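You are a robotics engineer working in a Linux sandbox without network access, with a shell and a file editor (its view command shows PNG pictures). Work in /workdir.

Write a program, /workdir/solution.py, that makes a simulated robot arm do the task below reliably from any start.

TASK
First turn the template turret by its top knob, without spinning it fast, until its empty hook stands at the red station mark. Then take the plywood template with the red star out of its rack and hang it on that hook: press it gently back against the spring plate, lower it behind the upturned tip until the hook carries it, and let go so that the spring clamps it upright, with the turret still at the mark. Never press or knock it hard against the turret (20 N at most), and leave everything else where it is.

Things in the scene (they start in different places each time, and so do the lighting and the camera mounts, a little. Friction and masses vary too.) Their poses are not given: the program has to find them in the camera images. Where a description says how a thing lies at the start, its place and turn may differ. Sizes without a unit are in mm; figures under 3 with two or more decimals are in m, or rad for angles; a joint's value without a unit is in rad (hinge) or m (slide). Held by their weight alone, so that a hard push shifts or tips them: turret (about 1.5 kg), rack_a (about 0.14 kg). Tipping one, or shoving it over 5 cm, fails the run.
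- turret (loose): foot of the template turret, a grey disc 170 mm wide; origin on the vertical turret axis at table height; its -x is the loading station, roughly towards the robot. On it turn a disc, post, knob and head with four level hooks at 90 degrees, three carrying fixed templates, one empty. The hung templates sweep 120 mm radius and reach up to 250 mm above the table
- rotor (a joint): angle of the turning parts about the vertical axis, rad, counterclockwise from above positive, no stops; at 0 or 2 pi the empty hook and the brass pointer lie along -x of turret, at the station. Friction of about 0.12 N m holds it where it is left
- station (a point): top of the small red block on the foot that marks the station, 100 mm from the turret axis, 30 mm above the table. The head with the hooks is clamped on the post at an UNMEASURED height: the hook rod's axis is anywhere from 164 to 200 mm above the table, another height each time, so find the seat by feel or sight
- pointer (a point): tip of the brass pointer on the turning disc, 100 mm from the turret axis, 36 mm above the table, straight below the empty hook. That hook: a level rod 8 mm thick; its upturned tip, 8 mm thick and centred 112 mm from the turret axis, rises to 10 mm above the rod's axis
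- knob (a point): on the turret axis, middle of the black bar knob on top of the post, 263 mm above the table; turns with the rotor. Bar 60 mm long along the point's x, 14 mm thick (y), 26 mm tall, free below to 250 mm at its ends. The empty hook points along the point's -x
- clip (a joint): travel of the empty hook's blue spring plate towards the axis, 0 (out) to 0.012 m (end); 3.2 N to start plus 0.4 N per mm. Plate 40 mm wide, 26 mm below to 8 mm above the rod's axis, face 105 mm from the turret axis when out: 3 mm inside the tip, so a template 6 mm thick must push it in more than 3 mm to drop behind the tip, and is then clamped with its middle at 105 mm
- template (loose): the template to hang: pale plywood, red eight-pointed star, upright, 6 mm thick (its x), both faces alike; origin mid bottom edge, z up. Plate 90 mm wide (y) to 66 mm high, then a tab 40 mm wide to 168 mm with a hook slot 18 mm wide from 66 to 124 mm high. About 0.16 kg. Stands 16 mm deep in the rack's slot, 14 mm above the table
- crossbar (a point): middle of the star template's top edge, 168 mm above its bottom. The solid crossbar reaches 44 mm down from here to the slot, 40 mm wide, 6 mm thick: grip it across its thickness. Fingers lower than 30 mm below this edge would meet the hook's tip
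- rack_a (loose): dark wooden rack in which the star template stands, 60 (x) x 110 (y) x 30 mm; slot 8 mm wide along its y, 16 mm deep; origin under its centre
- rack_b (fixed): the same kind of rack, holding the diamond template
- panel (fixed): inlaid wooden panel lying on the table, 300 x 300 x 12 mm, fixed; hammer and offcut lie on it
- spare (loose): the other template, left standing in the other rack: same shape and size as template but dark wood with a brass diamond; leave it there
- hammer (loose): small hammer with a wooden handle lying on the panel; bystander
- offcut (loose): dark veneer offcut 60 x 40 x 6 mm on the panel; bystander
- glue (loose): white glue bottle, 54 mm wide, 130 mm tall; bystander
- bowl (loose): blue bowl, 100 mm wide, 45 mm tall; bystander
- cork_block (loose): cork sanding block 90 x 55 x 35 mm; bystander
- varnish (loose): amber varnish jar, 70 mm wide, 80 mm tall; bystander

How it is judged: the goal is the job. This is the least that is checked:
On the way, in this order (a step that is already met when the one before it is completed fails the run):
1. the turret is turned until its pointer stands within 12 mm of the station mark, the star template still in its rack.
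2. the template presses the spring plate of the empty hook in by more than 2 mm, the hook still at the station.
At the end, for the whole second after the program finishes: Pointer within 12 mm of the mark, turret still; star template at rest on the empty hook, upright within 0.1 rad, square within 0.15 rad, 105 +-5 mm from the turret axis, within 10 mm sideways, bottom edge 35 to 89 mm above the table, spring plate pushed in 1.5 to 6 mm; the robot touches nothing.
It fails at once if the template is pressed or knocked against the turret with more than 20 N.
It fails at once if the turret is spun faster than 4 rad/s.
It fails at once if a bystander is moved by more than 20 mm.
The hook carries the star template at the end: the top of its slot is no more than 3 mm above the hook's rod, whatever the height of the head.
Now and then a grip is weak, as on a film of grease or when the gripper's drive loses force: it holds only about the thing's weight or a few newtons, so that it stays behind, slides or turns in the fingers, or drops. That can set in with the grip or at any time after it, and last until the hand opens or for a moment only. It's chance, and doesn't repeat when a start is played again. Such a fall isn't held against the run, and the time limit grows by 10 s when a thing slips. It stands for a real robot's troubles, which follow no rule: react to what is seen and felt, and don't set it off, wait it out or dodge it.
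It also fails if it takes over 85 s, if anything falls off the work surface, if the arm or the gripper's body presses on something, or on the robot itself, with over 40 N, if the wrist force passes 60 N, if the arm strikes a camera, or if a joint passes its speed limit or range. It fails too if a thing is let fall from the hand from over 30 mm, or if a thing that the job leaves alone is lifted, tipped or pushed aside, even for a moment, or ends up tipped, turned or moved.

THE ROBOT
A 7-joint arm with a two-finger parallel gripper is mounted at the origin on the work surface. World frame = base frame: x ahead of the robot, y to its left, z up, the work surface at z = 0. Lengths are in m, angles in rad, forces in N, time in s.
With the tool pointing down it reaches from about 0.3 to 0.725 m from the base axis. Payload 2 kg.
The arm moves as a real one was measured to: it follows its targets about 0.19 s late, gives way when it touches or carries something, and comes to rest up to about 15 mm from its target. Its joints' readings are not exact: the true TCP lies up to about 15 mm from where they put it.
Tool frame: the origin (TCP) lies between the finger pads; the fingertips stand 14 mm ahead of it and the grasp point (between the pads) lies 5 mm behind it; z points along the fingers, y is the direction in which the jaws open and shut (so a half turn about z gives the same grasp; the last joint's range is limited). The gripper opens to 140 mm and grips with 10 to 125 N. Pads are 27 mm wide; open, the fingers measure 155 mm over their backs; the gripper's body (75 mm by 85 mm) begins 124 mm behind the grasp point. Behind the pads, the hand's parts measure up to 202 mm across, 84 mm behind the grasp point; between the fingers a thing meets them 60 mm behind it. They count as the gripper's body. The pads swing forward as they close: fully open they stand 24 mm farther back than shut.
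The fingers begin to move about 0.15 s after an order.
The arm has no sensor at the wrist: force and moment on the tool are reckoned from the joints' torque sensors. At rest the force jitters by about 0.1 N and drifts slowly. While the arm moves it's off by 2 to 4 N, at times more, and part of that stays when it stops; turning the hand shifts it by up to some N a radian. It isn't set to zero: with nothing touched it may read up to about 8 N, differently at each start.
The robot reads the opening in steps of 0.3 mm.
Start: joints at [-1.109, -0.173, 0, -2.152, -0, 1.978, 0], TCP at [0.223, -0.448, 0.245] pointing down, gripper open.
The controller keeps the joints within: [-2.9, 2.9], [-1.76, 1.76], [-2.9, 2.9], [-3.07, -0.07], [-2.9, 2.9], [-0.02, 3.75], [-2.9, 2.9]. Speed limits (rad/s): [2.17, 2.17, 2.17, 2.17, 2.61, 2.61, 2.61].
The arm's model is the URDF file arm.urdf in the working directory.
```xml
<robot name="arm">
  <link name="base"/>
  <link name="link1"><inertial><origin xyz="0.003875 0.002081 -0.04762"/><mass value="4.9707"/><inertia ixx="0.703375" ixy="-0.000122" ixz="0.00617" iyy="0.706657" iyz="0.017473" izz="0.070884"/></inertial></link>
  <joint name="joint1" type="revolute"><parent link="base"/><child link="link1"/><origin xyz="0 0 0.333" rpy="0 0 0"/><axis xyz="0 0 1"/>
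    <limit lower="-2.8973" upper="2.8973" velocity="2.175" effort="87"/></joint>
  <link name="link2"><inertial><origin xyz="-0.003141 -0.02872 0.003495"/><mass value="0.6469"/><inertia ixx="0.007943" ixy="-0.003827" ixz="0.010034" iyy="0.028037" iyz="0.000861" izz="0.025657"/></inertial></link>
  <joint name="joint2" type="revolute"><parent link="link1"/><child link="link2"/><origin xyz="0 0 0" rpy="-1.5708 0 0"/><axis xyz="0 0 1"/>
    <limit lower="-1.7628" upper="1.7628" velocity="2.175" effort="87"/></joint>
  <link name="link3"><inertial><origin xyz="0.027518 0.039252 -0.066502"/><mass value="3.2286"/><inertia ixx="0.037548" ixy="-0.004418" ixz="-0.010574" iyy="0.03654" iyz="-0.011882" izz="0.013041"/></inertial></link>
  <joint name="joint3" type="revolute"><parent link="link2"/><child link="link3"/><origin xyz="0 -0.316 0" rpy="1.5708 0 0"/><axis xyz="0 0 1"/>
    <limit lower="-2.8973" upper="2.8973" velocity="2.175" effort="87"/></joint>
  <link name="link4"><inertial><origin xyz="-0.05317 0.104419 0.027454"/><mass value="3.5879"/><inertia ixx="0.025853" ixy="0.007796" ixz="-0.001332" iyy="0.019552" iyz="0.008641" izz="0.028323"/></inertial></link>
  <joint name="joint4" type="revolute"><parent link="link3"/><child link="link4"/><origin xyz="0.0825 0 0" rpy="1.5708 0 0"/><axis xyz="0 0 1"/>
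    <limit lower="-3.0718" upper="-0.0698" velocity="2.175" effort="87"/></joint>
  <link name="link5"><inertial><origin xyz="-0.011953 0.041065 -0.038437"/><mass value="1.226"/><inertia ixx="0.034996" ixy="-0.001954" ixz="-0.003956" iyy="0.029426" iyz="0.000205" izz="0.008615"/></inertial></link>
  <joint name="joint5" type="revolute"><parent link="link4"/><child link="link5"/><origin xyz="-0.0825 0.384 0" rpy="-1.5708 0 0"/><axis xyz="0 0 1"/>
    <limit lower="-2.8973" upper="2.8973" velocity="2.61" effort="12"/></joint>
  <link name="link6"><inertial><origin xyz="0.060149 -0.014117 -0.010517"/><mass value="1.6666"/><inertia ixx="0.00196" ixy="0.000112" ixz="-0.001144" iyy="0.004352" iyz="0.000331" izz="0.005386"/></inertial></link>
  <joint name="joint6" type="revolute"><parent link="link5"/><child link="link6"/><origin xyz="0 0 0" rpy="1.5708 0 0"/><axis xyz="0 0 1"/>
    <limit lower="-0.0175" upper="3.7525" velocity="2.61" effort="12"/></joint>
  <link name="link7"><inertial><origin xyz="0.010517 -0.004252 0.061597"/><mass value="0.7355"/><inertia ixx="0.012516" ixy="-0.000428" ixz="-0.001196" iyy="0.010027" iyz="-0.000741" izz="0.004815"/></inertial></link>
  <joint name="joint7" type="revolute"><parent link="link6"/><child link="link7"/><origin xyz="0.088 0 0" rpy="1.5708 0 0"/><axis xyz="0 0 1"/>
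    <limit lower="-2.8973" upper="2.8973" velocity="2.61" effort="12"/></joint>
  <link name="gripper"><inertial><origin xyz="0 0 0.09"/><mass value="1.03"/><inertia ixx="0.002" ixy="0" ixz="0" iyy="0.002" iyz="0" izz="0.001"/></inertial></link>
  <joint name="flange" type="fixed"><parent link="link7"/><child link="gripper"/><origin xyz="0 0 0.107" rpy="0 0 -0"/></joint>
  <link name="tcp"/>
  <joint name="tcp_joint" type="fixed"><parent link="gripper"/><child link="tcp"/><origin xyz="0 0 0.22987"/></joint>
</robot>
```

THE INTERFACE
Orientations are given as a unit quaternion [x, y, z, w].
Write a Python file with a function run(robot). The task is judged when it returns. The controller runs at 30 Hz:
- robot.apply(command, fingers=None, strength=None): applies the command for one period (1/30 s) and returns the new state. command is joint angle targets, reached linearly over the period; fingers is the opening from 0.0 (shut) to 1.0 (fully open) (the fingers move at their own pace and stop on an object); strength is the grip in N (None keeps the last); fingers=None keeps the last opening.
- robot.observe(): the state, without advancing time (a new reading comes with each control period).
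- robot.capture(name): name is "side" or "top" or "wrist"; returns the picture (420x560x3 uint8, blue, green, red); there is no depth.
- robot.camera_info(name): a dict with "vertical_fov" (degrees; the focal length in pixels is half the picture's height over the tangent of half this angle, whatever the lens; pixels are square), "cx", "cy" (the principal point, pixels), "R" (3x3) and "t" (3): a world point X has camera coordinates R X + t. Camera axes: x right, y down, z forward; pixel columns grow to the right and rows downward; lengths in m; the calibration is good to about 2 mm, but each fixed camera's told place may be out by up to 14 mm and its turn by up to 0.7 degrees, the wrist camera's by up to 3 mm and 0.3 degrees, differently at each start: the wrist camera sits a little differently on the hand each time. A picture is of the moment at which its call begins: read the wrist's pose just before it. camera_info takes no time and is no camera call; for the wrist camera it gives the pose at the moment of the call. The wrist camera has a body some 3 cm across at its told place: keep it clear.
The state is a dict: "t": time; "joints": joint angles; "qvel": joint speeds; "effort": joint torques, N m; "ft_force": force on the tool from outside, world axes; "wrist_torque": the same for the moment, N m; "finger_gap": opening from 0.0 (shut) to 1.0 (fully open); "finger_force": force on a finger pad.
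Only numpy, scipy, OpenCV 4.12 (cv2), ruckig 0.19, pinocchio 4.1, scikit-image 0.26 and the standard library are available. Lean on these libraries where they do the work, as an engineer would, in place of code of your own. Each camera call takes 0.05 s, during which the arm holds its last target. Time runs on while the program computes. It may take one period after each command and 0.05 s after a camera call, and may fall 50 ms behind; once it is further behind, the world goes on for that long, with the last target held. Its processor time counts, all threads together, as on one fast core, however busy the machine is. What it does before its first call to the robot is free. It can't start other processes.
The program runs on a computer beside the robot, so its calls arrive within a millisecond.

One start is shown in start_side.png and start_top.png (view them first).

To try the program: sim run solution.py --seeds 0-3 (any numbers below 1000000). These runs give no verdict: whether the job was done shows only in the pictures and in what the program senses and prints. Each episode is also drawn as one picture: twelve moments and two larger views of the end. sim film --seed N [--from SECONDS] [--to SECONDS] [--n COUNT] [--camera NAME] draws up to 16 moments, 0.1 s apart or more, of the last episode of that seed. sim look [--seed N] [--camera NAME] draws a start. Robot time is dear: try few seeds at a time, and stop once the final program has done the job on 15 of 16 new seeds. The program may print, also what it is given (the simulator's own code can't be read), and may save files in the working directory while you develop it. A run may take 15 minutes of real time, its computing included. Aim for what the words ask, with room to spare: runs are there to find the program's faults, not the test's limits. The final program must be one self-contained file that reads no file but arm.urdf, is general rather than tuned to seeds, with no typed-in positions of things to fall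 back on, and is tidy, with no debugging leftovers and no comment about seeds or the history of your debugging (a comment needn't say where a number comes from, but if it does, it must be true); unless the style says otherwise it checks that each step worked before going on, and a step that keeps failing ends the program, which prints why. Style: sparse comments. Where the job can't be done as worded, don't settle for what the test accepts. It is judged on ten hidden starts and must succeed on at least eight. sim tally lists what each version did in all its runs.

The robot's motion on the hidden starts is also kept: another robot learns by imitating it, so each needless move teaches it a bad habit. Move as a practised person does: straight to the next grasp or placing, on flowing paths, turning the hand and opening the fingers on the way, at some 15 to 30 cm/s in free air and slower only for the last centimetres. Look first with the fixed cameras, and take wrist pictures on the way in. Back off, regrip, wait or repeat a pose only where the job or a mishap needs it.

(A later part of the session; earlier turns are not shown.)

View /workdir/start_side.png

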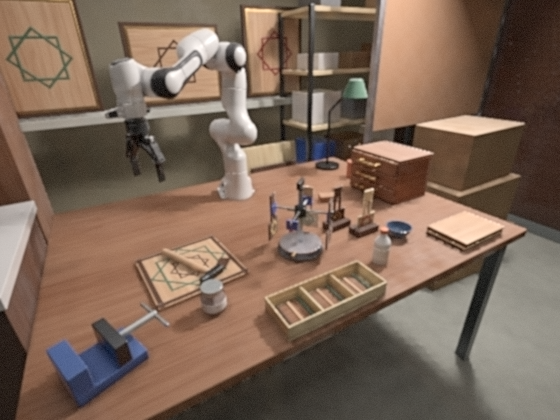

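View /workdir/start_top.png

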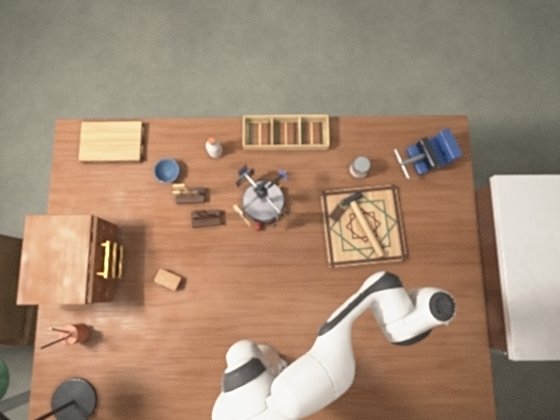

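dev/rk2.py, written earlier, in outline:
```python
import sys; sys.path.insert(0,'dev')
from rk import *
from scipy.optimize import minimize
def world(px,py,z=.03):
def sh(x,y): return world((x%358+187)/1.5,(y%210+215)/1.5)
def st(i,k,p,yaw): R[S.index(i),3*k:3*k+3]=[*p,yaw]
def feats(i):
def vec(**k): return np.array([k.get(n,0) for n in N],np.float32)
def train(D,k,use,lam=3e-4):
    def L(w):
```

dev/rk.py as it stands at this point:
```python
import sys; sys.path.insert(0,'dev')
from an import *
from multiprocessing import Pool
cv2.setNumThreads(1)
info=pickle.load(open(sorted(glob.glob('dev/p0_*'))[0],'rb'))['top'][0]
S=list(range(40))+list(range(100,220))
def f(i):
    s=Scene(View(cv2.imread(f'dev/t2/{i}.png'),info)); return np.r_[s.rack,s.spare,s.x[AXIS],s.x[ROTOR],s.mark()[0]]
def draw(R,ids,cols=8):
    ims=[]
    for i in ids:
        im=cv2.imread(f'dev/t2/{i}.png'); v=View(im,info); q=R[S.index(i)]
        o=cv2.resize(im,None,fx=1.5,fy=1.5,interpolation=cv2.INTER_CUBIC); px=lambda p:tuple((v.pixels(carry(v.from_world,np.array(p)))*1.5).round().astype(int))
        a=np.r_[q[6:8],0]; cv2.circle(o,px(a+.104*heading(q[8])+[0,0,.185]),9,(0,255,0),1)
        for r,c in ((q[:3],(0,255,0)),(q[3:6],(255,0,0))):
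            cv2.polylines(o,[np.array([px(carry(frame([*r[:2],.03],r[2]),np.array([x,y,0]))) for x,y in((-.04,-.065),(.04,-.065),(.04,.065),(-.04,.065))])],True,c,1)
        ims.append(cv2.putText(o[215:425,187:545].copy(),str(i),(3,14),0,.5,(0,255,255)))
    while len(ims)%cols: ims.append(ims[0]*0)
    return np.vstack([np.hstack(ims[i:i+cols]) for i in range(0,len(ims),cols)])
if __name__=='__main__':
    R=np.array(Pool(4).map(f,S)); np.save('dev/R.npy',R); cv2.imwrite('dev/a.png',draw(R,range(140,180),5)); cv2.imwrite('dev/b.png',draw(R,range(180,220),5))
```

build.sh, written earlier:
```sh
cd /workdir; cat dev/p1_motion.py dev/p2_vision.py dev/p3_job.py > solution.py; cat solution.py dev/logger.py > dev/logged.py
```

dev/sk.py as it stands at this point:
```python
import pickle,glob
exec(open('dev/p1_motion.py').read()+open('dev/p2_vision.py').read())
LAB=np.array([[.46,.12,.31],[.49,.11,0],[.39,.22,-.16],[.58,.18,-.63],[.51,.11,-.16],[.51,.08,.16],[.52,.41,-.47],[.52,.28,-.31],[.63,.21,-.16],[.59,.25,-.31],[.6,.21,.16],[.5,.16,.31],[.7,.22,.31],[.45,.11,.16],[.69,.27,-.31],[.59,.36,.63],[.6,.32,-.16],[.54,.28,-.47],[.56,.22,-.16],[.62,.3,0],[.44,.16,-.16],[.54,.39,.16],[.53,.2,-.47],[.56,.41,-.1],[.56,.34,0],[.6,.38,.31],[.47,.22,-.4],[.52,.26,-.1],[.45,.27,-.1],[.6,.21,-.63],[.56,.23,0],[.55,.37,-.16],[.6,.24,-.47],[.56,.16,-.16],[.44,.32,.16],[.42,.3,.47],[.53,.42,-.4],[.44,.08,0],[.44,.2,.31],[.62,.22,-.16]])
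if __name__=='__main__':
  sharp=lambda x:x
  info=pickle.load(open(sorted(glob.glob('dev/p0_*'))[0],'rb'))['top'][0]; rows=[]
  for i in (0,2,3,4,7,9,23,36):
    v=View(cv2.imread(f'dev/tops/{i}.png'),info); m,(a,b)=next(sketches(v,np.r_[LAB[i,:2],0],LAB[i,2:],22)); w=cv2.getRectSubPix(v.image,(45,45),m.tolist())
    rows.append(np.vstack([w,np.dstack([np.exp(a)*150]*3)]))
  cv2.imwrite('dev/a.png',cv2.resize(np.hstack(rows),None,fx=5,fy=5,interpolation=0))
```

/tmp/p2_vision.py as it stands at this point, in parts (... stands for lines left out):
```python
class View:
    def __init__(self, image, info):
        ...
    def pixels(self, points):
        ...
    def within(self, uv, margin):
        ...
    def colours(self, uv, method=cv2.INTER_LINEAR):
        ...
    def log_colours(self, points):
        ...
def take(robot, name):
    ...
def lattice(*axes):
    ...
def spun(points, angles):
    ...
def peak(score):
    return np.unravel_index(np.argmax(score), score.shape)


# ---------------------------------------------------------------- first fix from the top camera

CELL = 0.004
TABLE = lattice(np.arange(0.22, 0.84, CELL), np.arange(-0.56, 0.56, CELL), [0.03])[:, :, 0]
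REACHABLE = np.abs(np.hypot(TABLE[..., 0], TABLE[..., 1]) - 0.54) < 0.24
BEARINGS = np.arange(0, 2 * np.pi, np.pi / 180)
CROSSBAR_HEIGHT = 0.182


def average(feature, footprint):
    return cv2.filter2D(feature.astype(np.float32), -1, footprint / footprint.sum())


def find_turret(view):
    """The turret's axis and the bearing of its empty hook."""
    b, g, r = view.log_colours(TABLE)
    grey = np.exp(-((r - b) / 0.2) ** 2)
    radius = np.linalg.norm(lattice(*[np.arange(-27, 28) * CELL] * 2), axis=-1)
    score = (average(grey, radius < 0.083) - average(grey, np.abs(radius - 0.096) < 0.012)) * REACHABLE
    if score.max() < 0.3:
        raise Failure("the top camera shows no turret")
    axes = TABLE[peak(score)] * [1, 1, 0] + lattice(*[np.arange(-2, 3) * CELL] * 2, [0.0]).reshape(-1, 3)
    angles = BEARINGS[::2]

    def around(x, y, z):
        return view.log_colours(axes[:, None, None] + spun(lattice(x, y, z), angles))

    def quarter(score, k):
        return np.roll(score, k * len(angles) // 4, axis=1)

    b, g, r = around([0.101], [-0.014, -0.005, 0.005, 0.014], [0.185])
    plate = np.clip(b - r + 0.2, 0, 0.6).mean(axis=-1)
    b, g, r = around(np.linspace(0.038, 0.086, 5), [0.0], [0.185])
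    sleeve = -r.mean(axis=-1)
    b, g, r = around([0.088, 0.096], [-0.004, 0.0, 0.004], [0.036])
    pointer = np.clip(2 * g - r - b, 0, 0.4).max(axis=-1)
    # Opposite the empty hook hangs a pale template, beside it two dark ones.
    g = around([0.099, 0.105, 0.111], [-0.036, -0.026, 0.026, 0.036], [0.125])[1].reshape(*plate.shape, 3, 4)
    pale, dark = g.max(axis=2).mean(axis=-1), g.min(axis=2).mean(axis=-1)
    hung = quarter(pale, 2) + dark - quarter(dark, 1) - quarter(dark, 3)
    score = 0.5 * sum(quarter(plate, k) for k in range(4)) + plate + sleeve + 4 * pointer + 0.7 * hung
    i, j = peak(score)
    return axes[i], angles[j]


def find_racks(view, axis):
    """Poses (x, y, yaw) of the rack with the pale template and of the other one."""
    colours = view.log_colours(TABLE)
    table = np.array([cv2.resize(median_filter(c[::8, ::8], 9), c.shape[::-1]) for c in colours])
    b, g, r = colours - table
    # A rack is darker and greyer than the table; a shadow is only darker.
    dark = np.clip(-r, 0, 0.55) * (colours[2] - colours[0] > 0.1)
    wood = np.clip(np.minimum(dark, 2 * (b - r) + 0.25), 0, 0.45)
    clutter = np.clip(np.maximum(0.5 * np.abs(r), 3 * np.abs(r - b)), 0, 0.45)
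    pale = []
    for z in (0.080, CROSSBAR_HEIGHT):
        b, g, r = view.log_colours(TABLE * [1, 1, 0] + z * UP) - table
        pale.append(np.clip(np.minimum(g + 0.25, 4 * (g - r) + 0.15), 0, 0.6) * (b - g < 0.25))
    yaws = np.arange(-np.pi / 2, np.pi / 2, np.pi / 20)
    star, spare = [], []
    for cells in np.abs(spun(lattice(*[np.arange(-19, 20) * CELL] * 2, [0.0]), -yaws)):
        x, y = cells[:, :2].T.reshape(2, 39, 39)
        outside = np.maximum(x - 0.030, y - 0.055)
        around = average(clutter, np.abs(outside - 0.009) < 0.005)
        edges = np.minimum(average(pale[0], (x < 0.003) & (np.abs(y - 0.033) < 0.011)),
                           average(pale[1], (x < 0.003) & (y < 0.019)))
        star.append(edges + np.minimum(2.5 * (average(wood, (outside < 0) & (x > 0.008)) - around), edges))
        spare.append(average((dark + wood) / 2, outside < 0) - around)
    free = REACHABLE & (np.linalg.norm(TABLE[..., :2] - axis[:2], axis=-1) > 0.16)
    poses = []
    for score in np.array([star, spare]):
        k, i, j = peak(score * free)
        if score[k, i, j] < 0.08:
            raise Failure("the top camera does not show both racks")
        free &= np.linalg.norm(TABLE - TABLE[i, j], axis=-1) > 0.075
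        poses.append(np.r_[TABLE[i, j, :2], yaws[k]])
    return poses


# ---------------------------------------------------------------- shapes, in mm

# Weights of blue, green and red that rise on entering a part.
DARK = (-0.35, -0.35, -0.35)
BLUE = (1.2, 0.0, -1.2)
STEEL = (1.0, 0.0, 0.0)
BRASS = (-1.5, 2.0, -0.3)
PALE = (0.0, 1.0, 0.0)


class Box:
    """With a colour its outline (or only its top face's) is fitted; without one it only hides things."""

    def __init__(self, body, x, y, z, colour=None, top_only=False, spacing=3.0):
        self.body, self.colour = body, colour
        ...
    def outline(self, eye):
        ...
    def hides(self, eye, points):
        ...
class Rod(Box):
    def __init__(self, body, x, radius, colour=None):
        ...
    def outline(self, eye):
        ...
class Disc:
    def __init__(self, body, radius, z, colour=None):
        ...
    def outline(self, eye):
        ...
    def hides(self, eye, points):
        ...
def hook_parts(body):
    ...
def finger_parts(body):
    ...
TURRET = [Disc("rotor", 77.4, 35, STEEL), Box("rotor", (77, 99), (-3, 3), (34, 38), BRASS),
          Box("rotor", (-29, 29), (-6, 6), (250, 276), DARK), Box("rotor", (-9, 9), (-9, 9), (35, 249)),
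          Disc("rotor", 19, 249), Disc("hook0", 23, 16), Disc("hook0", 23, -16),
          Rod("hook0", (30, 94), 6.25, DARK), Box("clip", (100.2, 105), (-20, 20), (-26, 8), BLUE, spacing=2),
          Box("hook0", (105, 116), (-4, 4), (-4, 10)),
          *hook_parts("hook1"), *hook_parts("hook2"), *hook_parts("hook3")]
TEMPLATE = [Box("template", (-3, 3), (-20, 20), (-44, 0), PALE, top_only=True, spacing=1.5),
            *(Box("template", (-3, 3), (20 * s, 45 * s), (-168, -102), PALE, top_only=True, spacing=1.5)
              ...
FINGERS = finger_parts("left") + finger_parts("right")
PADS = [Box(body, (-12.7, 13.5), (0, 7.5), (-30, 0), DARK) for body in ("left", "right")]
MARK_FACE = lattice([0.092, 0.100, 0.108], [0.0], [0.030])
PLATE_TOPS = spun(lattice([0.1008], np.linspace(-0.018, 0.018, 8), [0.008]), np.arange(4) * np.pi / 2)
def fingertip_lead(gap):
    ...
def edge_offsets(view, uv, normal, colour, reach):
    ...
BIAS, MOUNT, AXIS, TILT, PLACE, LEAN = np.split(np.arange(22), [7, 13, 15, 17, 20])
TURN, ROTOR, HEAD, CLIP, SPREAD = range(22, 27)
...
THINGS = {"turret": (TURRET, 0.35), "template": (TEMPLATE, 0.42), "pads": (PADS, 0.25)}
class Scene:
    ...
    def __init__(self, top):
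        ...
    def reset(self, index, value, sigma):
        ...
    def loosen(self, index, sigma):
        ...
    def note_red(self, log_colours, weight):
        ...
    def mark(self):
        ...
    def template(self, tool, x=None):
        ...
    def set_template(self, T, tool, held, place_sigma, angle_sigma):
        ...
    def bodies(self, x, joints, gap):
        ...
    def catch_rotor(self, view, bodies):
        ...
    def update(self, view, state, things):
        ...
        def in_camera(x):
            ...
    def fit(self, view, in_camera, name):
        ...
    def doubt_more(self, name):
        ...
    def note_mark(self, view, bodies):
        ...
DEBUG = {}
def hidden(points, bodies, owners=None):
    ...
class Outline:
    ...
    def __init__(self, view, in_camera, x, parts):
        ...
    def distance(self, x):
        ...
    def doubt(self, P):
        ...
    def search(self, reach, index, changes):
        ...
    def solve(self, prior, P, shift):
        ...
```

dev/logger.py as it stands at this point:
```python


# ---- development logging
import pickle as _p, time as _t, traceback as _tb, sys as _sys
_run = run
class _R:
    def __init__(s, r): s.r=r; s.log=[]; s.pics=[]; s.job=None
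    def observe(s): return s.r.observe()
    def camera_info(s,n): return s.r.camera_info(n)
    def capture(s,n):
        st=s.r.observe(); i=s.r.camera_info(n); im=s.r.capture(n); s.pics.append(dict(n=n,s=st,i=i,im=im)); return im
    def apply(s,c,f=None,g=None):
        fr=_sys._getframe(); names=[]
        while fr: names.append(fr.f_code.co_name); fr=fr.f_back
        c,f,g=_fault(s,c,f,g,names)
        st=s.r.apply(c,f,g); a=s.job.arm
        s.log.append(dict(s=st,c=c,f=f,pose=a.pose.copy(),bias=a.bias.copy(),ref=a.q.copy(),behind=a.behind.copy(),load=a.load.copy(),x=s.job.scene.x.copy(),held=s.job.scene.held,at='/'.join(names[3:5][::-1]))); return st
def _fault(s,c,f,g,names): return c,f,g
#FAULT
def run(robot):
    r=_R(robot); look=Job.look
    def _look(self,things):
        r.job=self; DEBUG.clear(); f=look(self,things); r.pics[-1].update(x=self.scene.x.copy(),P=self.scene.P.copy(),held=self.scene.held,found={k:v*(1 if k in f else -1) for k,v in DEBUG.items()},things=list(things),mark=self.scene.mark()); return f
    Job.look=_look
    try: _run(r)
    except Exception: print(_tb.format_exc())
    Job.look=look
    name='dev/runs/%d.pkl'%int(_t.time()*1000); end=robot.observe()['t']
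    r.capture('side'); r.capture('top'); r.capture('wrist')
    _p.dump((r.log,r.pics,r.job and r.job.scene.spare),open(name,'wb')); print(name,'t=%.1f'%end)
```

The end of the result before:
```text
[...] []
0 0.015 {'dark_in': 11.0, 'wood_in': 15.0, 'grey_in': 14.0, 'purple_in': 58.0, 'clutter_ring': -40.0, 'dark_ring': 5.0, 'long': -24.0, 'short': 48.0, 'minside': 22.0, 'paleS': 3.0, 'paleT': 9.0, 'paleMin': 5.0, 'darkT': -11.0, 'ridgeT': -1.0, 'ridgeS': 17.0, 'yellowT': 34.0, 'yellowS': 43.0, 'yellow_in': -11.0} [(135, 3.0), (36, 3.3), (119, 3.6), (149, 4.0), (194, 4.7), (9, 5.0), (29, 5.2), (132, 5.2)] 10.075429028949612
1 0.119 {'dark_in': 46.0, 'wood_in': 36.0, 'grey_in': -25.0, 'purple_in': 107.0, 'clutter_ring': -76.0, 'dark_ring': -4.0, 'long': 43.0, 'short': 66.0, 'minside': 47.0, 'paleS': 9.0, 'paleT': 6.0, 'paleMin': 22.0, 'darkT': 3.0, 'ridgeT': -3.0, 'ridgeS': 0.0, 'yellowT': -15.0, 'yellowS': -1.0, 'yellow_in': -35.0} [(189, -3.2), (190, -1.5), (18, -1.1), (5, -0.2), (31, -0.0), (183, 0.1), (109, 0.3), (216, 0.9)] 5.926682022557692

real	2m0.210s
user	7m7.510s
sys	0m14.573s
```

```bash
cd /workdir && cat > dev/rk3.py <<'E'
import sys; sys.path.insert(0,'dev')
from rk2 import *
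D=pickle.load(open('/tmp/D.pkl','rb'))
def f(a):
    k,names=a; use=[N.index(n) for n in names.split()]; w,l=train(D,k,use); m=margins(D,k,w)
    w2,_=train(D[::2],k,use); w3,_=train(D[1::2],k,use); cv=np.r_[margins(D[1::2],k,w2),margins(D[::2],k,w3)]
    best=np.array([(d[k][0]@w).max() for d in D])
    return k,'%.3f'%l,{N[j]:round(w[j]) for j in use},[(S[i],round(float(m[i]),1)) for i in np.argsort(m)[:6]],'cv',np.sort(cv)[:4],'score',best.min()
for r in Pool(4).map(f,[(0,'wood_in purple_in clutter_ring short paleT ridgeS yellowT yellowS'),(0,'wood_in purple_in clutter_ring paleT paleS ridgeS'),(0,'wood_in purple_in clutter_ring short paleT paleS'),(0,'wood_in purple_in clutter_ring paleT ridgeS'),(0,'wood_in purple_in clutter_ring short paleT ridgeS'),(0,'dark_in purple_in clutter_ring short paleT ridgeS'),(0,'dark_in purple_in clutter_ring short paleT ridgeS paleS'),(1,'dark_in wood_in purple_in clutter_ring long short'),(1,'dark_in purple_in clutter_ring long short'),(1,'dark_in purple_in clutter_ring short'),(1,'wood_in purple_in clutter_ring short'),(1,'dark_in purple_in clutter_ring minside')]): print(*r)
E
time python dev/rk3.py
```

```text
0 0.019 {'wood_in': 28, 'purple_in': 69, 'clutter_ring': -46, 'short': 59, 'paleT': 13, 'ridgeS': 21, 'yellowT': 23, 'yellowS': 51} [(135, 2.7), (36, 2.8), (194, 3.3), (119, 3.7), (149, 4.1), (190, 4.1)] cv [0.3 2.0 2.8 3.0] score 22.46917365592263
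0 0.033 {'wood_in': 38, 'purple_in': 87, 'clutter_ring': -56, 'paleT': 23, 'paleS': 11, 'ridgeS': 19} [(36, 1.0), (117, 2.4), (142, 2.6), (168, 3.3), (9, 3.6), (119, 3.7)] cv [-2.1  1.7  2.4  2.5] score 20.313609934575524
0 0.047 {'wood_in': 60, 'purple_in': 30, 'clutter_ring': -58, 'short': 67, 'paleT': 28, 'paleS': 18} [(142, 2.0), (149, 2.3), (36, 2.4), (132, 2.5), (197, 2.8), (158, 3.1)] cv [-0.5  1.4  1.7  2.2] score 25.708627086315964
0 0.038 {'wood_in': 30, 'purple_in': 96, 'clutter_ring': -52, 'paleT': 29, 'ridgeS': 24} [(36, 0.1), (168, 1.6), (117, 2.3), (142, 2.5), (9, 3.1), (135, 3.4)] cv [-3.2  1.1  1.6  2.2] score 20.1448883144393
0 0.032 {'wood_in': 23, 'purple_in': 89, 'clutter_ring': -51, 'short': 68, 'paleT': 27, 'ridgeS': 24} [(36, 0.7), (149, 2.2), (135, 2.4), (186, 3.3), (121, 3.5), (142, 3.9)] cv [-3.1  1.9  2.1  2.8] score 21.834696884947103
0 0.034 {'dark_in': 14, 'purple_in': 125, 'clutter_ring': -55, 'short': 55, 'paleT': 28, 'ridgeS': 26} [(36, 0.9), (135, 2.4), (149, 2.5), (186, 2.6), (121, 3.2), (132, 3.7)] cv [-2.5  2.1  2.1  2.7] score 21.244730217688232
0 0.029 {'dark_in': 20, 'purple_in': 112, 'clutter_ring': -54, 'short': 60, 'paleT': 22, 'ridgeS': 21, 'paleS': 12} [(36, 1.8), (135, 2.6), (149, 3.1), (142, 3.9), (27, 4.4), (9, 4.4)] cv [-1.5  0.8  1.9  2.9] score 22.8649960972896
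1 0.171 {'dark_in': 34, 'wood_in': 36, 'purple_in': 86, 'clutter_ring': -82, 'long': 95, 'short': 79} [(154, -4.0), (189, -3.7), (190, -2.3), (109, -1.0), (197, -0.6), (183, -0.4)] cv [-5.6 -4.0 -3.3 -2.7] score 14.173627526992096
1 0.186 {'dark_in': 39, 'purple_in': 148, 'clutter_ring': -89, 'long': 100, 'short': 72} [(154, -4.6), (189, -4.1), (190, -1.7), (109, -1.1), (5, -0.5), (197, -0.5)] cv [-5.6 -4.8 -3.6 -2.8] score 8.665742715765191
1 0.214 {'dark_in': 58, 'purple_in': 186, 'clutter_ring': -81, 'short': 52} [(154, -6.4), (189, -3.5), (190, -2.3), (109, -2.1), (18, -0.3), (140, -0.2)] cv [-6.7 -3.7 -2.5 -2.4] score 8.470048382487587
1 0.378 {'wood_in': 69, 'purple_in': 50, 'clutter_ring': -54, 'short': 113} [(132, -6.3), (190, -5.9), (140, -4.6), (31, -4.1), (109, -4.0), (129, -3.2)] cv [-7.8 -7.7 -4.8 -4.1] score 8.602851668196166
1 0.198 {'dark_in': 49, 'purple_in': 151, 'clutter_ring': -84, 'minside': 124} [(189, -4.9), (154, -4.0), (109, -2.6), (190, -1.3), (31, -1.2), (3, -0.5)] cv [-6.8 -5.0 -5.0 -3.8] score 9.191697808890826

real	0m4.725s
user	0m14.153s
sys	0m0.289s
```

```bash
cd /workdir && cp dev/R.npy dev/R0.npy && python - <<'E'
p=open('dev/p2_vision.py').read()
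a=p.index("def find_racks"); b=p.index("# ---------------------------------------------------------------- shapes")
p=p[:a]+'''def find_racks(view, axis):
    """Poses (x, y, yaw) of the rack with the pale template and of the other one."""
    colours = view.log_colours(TABLE)
    table = np.array([cv2.resize(median_filter(c[::8, ::8], 9), c.shape[::-1]) for c in colours])
    b, g, r = colours - table
    # A rack is darker and more purple than the table; a shadow is only darker.
    dark = np.clip(-r, 0, 0.55) * (colours[2] - colours[0] > 0.1)
    purple = np.clip(b - g, 0, 0.2) * (dark > 0.15)
    clutter = np.clip(np.maximum(0.5 * np.abs(r), 3 * np.abs(r - b)), 0, 0.45)
    dx, dy = np.gradient(colours[2])
    low, high = (view.log_colours(TABLE * [1, 1, 0] + z * UP) for z in (SHOULDER_HEIGHT, CROSSBAR_HEIGHT))
    pale_low, pale_high = (np.clip(np.minimum(g + 0.25, 4 * (g - r) + 0.15), 0, 0.6) * (b - g < 0.25)
                           for b, g, r in (low - table, high - table))
    yaws = np.arange(-np.pi / 2, np.pi / 2, np.pi / 20)
    star, spare = [], []
    for yaw, cells in zip(yaws, np.abs(spun(lattice(*[np.arange(-19, 20) * CELL] * 2, [0.0]), -yaws))):
        x, y = cells[:, :2].T.reshape(2, 39, 39)
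        c, s = np.cos(yaw), np.sin(yaw)
        outside, shoulders = np.maximum(x - 0.030, y - 0.055), np.abs(y - 0.033) < 0.011
        ridge = average(low[1], shoulders & (x < 0.003)) - average(low[1], shoulders & (np.abs(x - 0.009) < 0.003))
        cues = [average(dark, outside < 0),
                average(purple, (outside < 0) & (x > 0.008)),
                average(clutter, np.abs(outside - 0.009) < 0.005),
                average(np.minimum(np.abs(c * dx + s * dy), 0.12), (np.abs(x - 0.030) < 0.003) & (y < 0.05)),
                average(np.minimum(np.abs(c * dy - s * dx), 0.12), (np.abs(y - 0.055) < 0.003) & (x < 0.026)),
                average(pale_high, (x < 0.003) & (y < 0.019)),
                average(pale_low, shoulders & (x < 0.003)),
                np.clip(ridge, -0.4, 0.4)]
        # Weights fitted to labelled top views.
        star.append(np.tensordot([20, 112, -54, 0, 60, 22, 12, 21], cues, 1))
        spare.append(np.tensordot([39, 148, -89, 100, 72, 0, 0, 0], cues, 1))
    free = REACHABLE & (np.linalg.norm(TABLE[..., :2] - axis[:2], axis=-1) > 0.16)
    poses = []
    for score, needed in ((np.array(star), 12), (np.array(spare), 2)):
        k, i, j = peak(score * free)
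        if score[k, i, j] < needed:
            raise Failure("the top camera does not show both racks")
        across, along, _ = spun(TABLE - TABLE[i, j], [-yaws[k]])[0].T.reshape(3, *free.shape)
        free &= np.hypot(across / 0.075, along / 0.12) > 1
        poses.append(np.r_[TABLE[i, j, :2], yaws[k]])
    return poses


'''+p[b:]
p=p.replace("CROSSBAR_HEIGHT = 0.182\n","SHOULDER_HEIGHT, CROSSBAR_HEIGHT = 0.080, 0.182      # of a template in its rack\n")
open('dev/p2_vision.py','w').write(p)
E
sh dev/build.sh; for s in $(seq 220 259); do sim look --seed $s --camera top >/tmp/o.txt; f=$(grep -o '[^ ]*\.png' /tmp/o.txt|head -1); cp $f dev/t2/$s.png; done
cat > dev/rk4.py <<'E'
import sys,time; sys.path.insert(0,'dev')
import rk
from rk import *
S+=list(range(220,260))
t=time.process_time(); f(0); print(time.process_time()-t)
R=np.array(Pool(4).map(f,S)); R0=np.load('dev/R0.npy'); d=R[:160]-R0
bad=[S[i] for i in range(160) if np.hypot(*d[i,:2])>.012 or abs(wrap(d[i,2],np.pi))>.2 or np.hypot(*d[i,3:5])>.02]; print(bad)
cv2.imwrite('dev/a.png',draw(R,bad+[189,109],5)); cv2.imwrite('dev/b.png',draw(R,range(220,260),5))
E
python dev/rk4.py
```

View /workdir/dev/a.png

View /workdir/dev/b.png

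```text
0.7814532999999999
[8, 9, 18, 109, 111, 117, 154, 168, 183, 185, 189, 190, 197, 207, 214]
```

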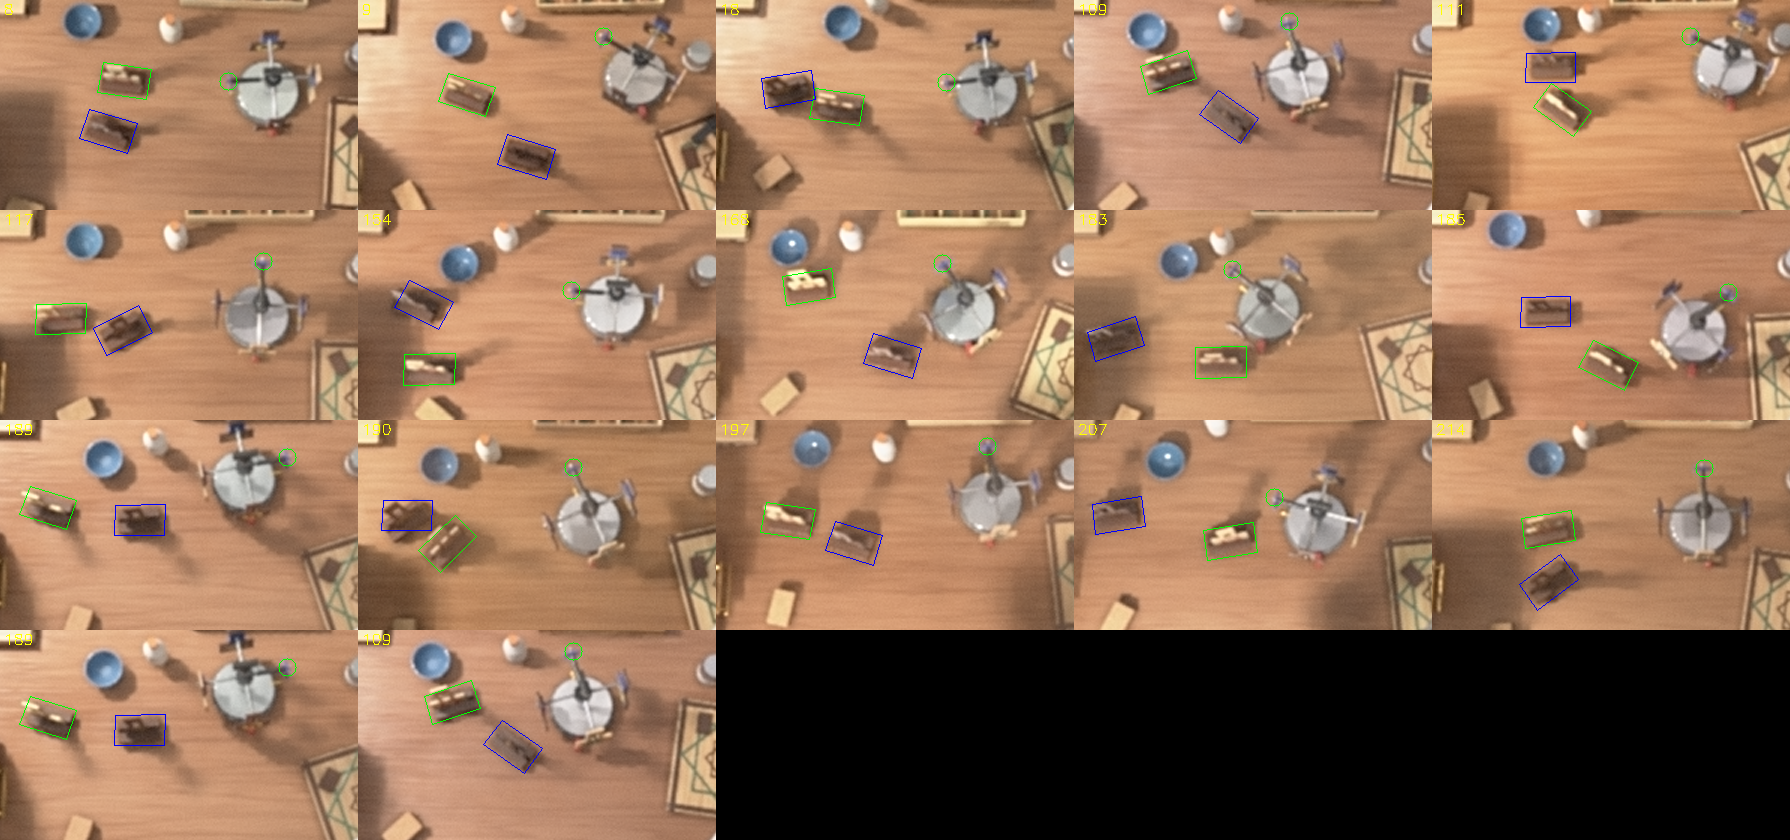

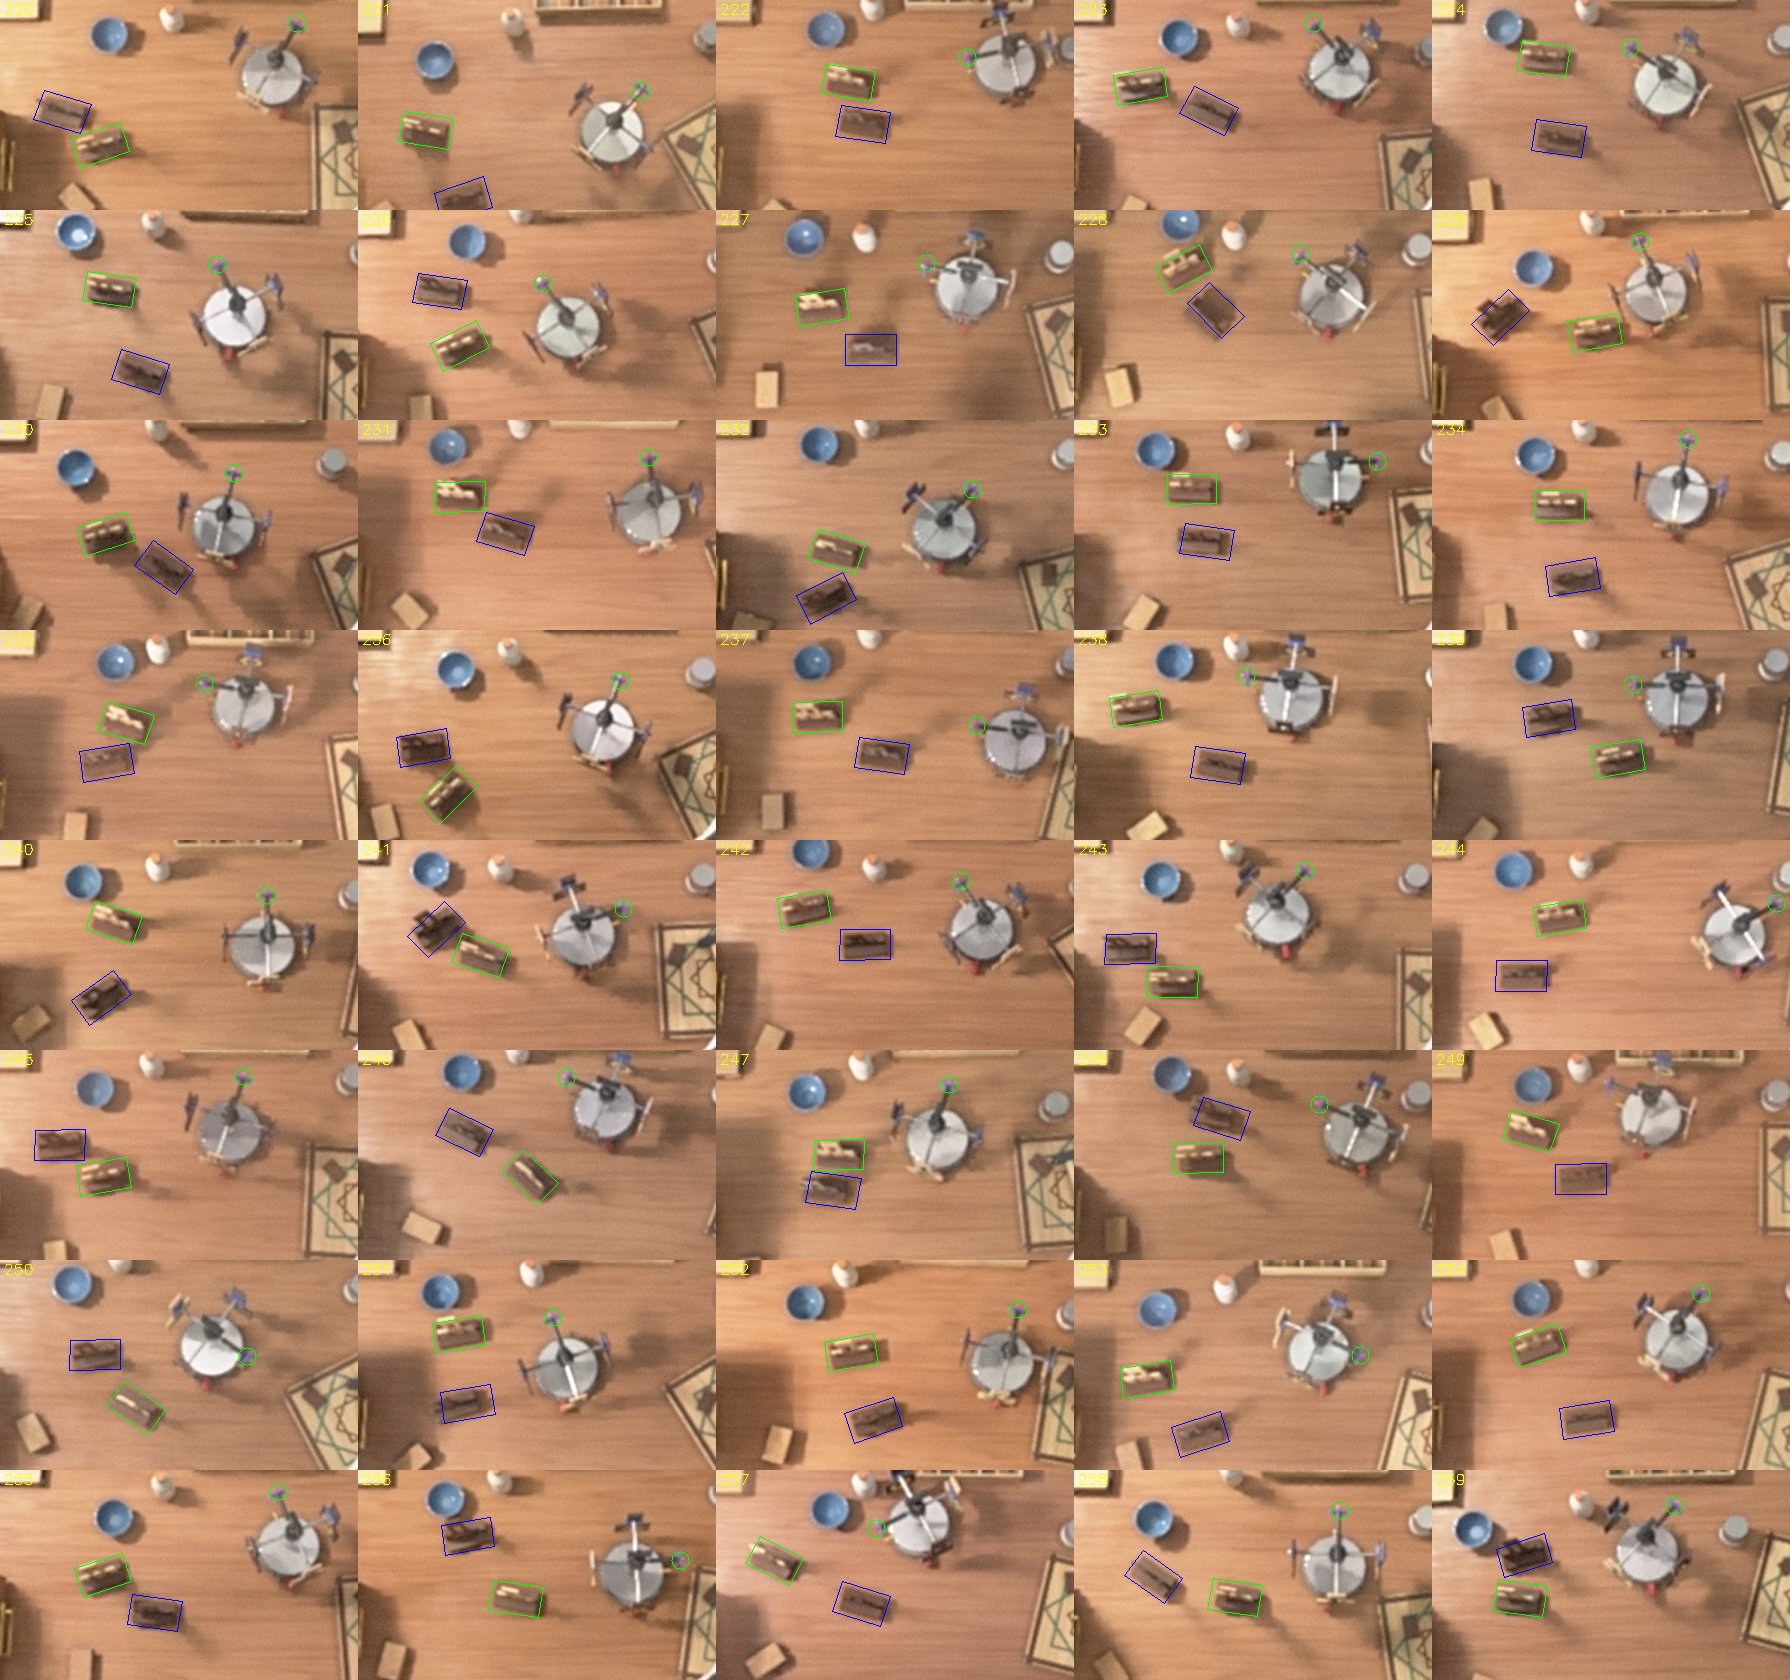

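```bash
cd /workdir && cat > dev/tk.py <<'E'
import sys,time; sys.path.insert(0,'dev')
from rk import *
S+=list(range(220,260))
def g(i):
    view=View(cv2.imread(f'dev/t2/{i}.png'),info); b,g,r=view.log_colours(TABLE); out=[]
    radius=np.linalg.norm(lattice(*[np.arange(-27,28)*CELL]*2),axis=-1)
    for grey in (np.exp(-((r-b)/.2)**2),np.exp(-((r-b)/.2)**2)*(g>4.6),np.exp(-((r-b)/.3)**2)*np.clip((g-4.2)/.6,0,1)):
        sc=(average(grey,radius<.083)-average(grey,abs(radius-.096)<.012))*REACHABLE; p=TABLE[peak(sc)]
        out+=[*p[:2]*1e3,sc.max()*100,(sc*(np.linalg.norm(TABLE-p,axis=-1)>.1)).max()*100]
    return out
O=np.array(Pool(4).map(g,S))
for k in (0,4,8):
    for i in np.argsort(O[:,k+2]-O[:,k+3])[:4]: print(k,S[i],O[i])
print(O[S.index(249)],np.abs(O[:,:2]-O[:,8:10]).max(1).argsort()[-3:],np.sort(np.abs(O[:,:2]-O[:,8:10]).max(1))[-3:])
E
python dev/tk.py
```

View /workdir/dev/t2/249.png

```text
0 249 [ 220.0 -460.0   59.8   55.5  664.0  -40.0   53.4   44.9  664.0  -36.0   63.6   47.4]
0 235 [ 636.0 -104.0   64.2   52.9  636.0 -104.0   61.7   47.2  636.0 -104.0   66.7   40.8]
0 166 [ 588.0 -168.0   77.5   66.1  588.0 -164.0   70.2   37.5  588.0 -164.0   69.4   40.8]
0 151 [572.0 -80.0  69.7  57.1 572.0 -80.0  68.4  53.9 572.0 -80.0  71.8  47.7]
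4 9 [ 636.0 -192.0   57.5   32.0  636.0 -192.0   52.1   44.1  636.0 -192.0   62.2   33.7]
4 249 [ 220.0 -460.0   59.8   55.5  664.0  -40.0   53.4   44.9  664.0  -36.0   63.6   47.4]
4 112 [668.0 -88.0  61.9  32.7 668.0 -84.0  58.2  45.1 668.0 -84.0  66.3  37.6]
4 201 [ 612.0 -236.0   60.4   41.3  612.0 -236.0   53.9   40.3  612.0 -236.0   64.1   38.5]
8 249 [ 220.0 -460.0   59.8   55.5  664.0  -40.0   53.4   44.9  664.0  -36.0   63.6   47.4]
8 151 [572.0 -80.0  69.7  57.1 572.0 -80.0  68.4  53.9 572.0 -80.0  71.8  47.7]
8 204 [ 680.0 -160.0   65.4   45.4  680.0 -156.0   62.0   44.3  680.0 -156.0   65.5   39.9]
8 201 [ 612.0 -236.0   60.4   41.3  612.0 -236.0   53.9   40.3  612.0 -236.0   64.1   38.5]
[ 220.0 -460.0   59.8   55.5  664.0  -40.0   53.4   44.9  664.0  -36.0   63.6   47.4] [ 30 171 189] [  4.0   4.0 444.0]
```

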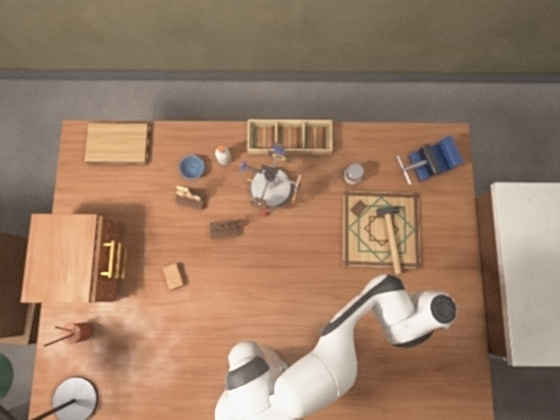

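```bash
cd /workdir && python - <<'E'
p=open('dev/p2_vision.py').read()
p=p.replace("np.exp(-((r - b) / 0.2) ** 2)","np.exp(-((r - b) / 0.3) ** 2) * np.clip((g - 4.2) / 0.6, 0, 1)")
p=p.replace("REACHABLE = np.abs(np.hypot(TABLE[..., 0], TABLE[..., 1]) - 0.54) < 0.24","# Within reach, and ahead of the parked arm.\nREACHABLE = (np.hypot(TABLE[..., 0], TABLE[..., 1]) < 0.78) & (TABLE[..., 0] > 0.31)")
open('dev/p2_vision.py','w').write(p)
E
sh dev/build.sh; python dev/tk.py | tail -5; python - <<'E'
import sys; sys.path.insert(0,'dev')
from rk import *
S+=list(range(220,260))
R=np.array([f(i) for i in S]); R0=np.load('dev/R0.npy'); d=R[:160]-R0
print(np.abs(d[:,6:8]).max()*1e3,np.sort(np.abs(wrap(d[:,8])))[-4:]*100); print(R.min(0)*100,R.max(0)*100,R[S.index(249)]*100); np.save('dev/R1.npy',R)
E
```

```text
8 222 [ 668.0 -220.0   55.7   18.6  668.0 -220.0   53.1   17.2  668.0 -220.0   63.0   25.1]
8 175 [700.0 -36.0  68.0  39.6 700.0 -32.0  63.7  26.9 700.0 -32.0  67.6  29.4]
8 21 [ 576.0 -104.0   57.3   18.9  576.0 -104.0   55.3   18.1  576.0 -104.0   66.2   27.0]
8 245 [620.0 -68.0  63.3  23.4 620.0 -68.0  61.5  23.1 624.0 -68.0  67.9  28.3]
[664.0 -40.0  55.5  16.8 664.0 -40.0  53.4  15.6 664.0 -36.0  63.6  24.0] [145  30 171] [4.0 4.0 4.0]
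4.0000000000000036 [0.0 0.0 0.0 3.5]
[ 35.2   4.8 -78.5  32.0   4.4 -78.5  48.8 -26.8   0.0 271.1] [ 69.6  44.0  78.5  68.0  42.8  78.5  71.2   2.0 624.8 343.4] [ 62.8  27.6 -31.4  50.0  14.4   0.0  67.2  -4.0 118.7 288.7]
```

```bash
cd /workdir && python - <<'E'
p=open('dev/p2_vision.py').read()
p=p.replace("# Within reach, and ahead of the parked arm.\nREACHABLE = (np.hypot(TABLE[..., 0], TABLE[..., 1]) < 0.78) & (TABLE[..., 0] > 0.31)","REACHABLE = np.abs(np.hypot(TABLE[..., 0], TABLE[..., 1]) - 0.54) < 0.24\nAHEAD_OF_ARM = TABLE[..., 0] > 0.33      # the parked arm is as grey as the turret")
p=p.replace("    score = (average(grey, radius < 0.083) - average(grey, np.abs(radius - 0.096) < 0.012)) * REACHABLE\n","    score = average(grey, radius < 0.083) - average(grey, np.abs(radius - 0.096) < 0.012)\n    score *= REACHABLE & AHEAD_OF_ARM\n")
open('dev/p2_vision.py','w').write(p)
E
sh dev/build.sh
cat > dev/mkf.py <<'E'
import sys
src=open('dev/logged.py').read()
common='''
_T={}
def _since(k,cond,s):
    t=s.job.arm.time
    if cond and k not in _T: _T[k]=t
    return t-_T[k] if k in _T else -1
def _fake(s,on):
    if not hasattr(s,'ap'):
        s.ap=s.r
        class W:
            def __getattr__(_,n):
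                fn=getattr(s.ap,n)
                def w(*a):
                    o=fn(*a)
                    if n in('apply','observe') and s.on: o=dict(o,finger_force=60.)
                    return o
                return w
        s.r=W()
    s.on=on
'''
F=dict(
A='''def _fault(s,c,f,g,names):
    k=_since('k','turn_once' in names and 'glide' in names,s)
    if k>.6 and 'kd' not in _T:
        if f>0: _T['kd']=1
        else: f=.066/.14
    p=_since('p','press' in names,s)
    if p>1.1 and 'pd' not in _T:
        if f>0: _T['pd']=1
        else: g=10
    return c,f,g
''',
B='''def _fault(s,c,f,g,names):
    p=_since('p','grip_template' in names,s); q=_since('q','press' in names,s)
    on=p>=0 and q<.75
    _fake(s,on and q>=0)
    if on and f==0: f=.0072/.14
    l=_since('l','lower' in names,s)
    return c,f,g
''',
C='''def _fault(s,c,f,g,names):
    l=_since('l','lower' in names,s)
    on=l>0.05 and 'ld' not in _T
    if on:
        if f>0: _T['ld']=1
        else: f=.009/.14
    return c,f,g
''')
for k,v in F.items(): open(f'dev/fault{k}.py','w').write(src.replace('#FAULT',common+v))
E
python dev/mkf.py; sim run dev/faultA.py --seeds 117; sim run dev/faultB.py --seeds 197; sim run dev/faultC.py --seeds 249; python dev/sm.py 3
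```

```text
seed 117: ran (21.28 s, 0.3 s of it while the program computed)
  peaks (forces smoothed over 0.04 s; joint_speed as a share of its limit): {'wrist_N': 9.23, 'joint_speed': 0.61}
  printed:
    the pointer is not at the mark yet: gripping the knob again
    done: the star template hangs on the hook at the mark
    dev/runs/1799224783481.pkl t=19.8
seed 117 drawn, picture: /workdir/pics/film_18_117.png
1 run
seed 197: ran (22.67 s, 0.5 s of it while the program computed)
  peaks (forces smoothed over 0.04 s; joint_speed as a share of its limit): {'wrist_N': 7.97, 'joint_speed': 0.61}
  printed:
    the template is not between the fingers: taking the template again
    done: the star template hangs on the hook at the mark
    dev/runs/1799224831264.pkl t=21.2
seed 197 drawn, picture: /workdir/pics/film_19_197.png
1 run
seed 249: ran (17.28 s, 0.48 s of it while the program computed)
  peaks (forces smoothed over 0.04 s; joint_speed as a share of its limit): {'wrist_N': 6.97, 'joint_speed': 0.61}
  printed:
    done: the star template hangs on the hook at the mark
    dev/runs/1799224873185.pkl t=15.8
seed 249 drawn, picture: /workdir/pics/film_20_249.png
1 run
83481 T19.8 lock 1.9 turn -3.14 q7 -1.7..1.4 tilt 2 lat 1.0 rmin 101.9 zseat 37.8 depth 8.1 piv -7 h 176 end [105.2  -0.3  -0.6] lean [-3.0  2.0] clip 2.6 mark 0.000 sup [6.6 8.3]
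31264 T21.2 lock 1.8 turn 3.05 q7 -1.9..1.2 tilt 3 lat 1.6 rmin 102.7 zseat 38.8 depth 6.3 piv -3 h 191 end [105.4  -0.1  -1.5] lean [-2.0  7.0] clip 3.1 mark 0.029 sup [6.5 8.9]
73185 T15.8 lock 2.4 turn 1.68 q7 -1.4..0.3 tilt 3 lat 2.9 rmin 99.4 zseat 39.1 depth 5.0 piv 11 h 197 end [105.3  -0.7  -1.6] lean [23.0 28.0] clip 3.4 mark 0.028 sup [5.8 6.7]
```

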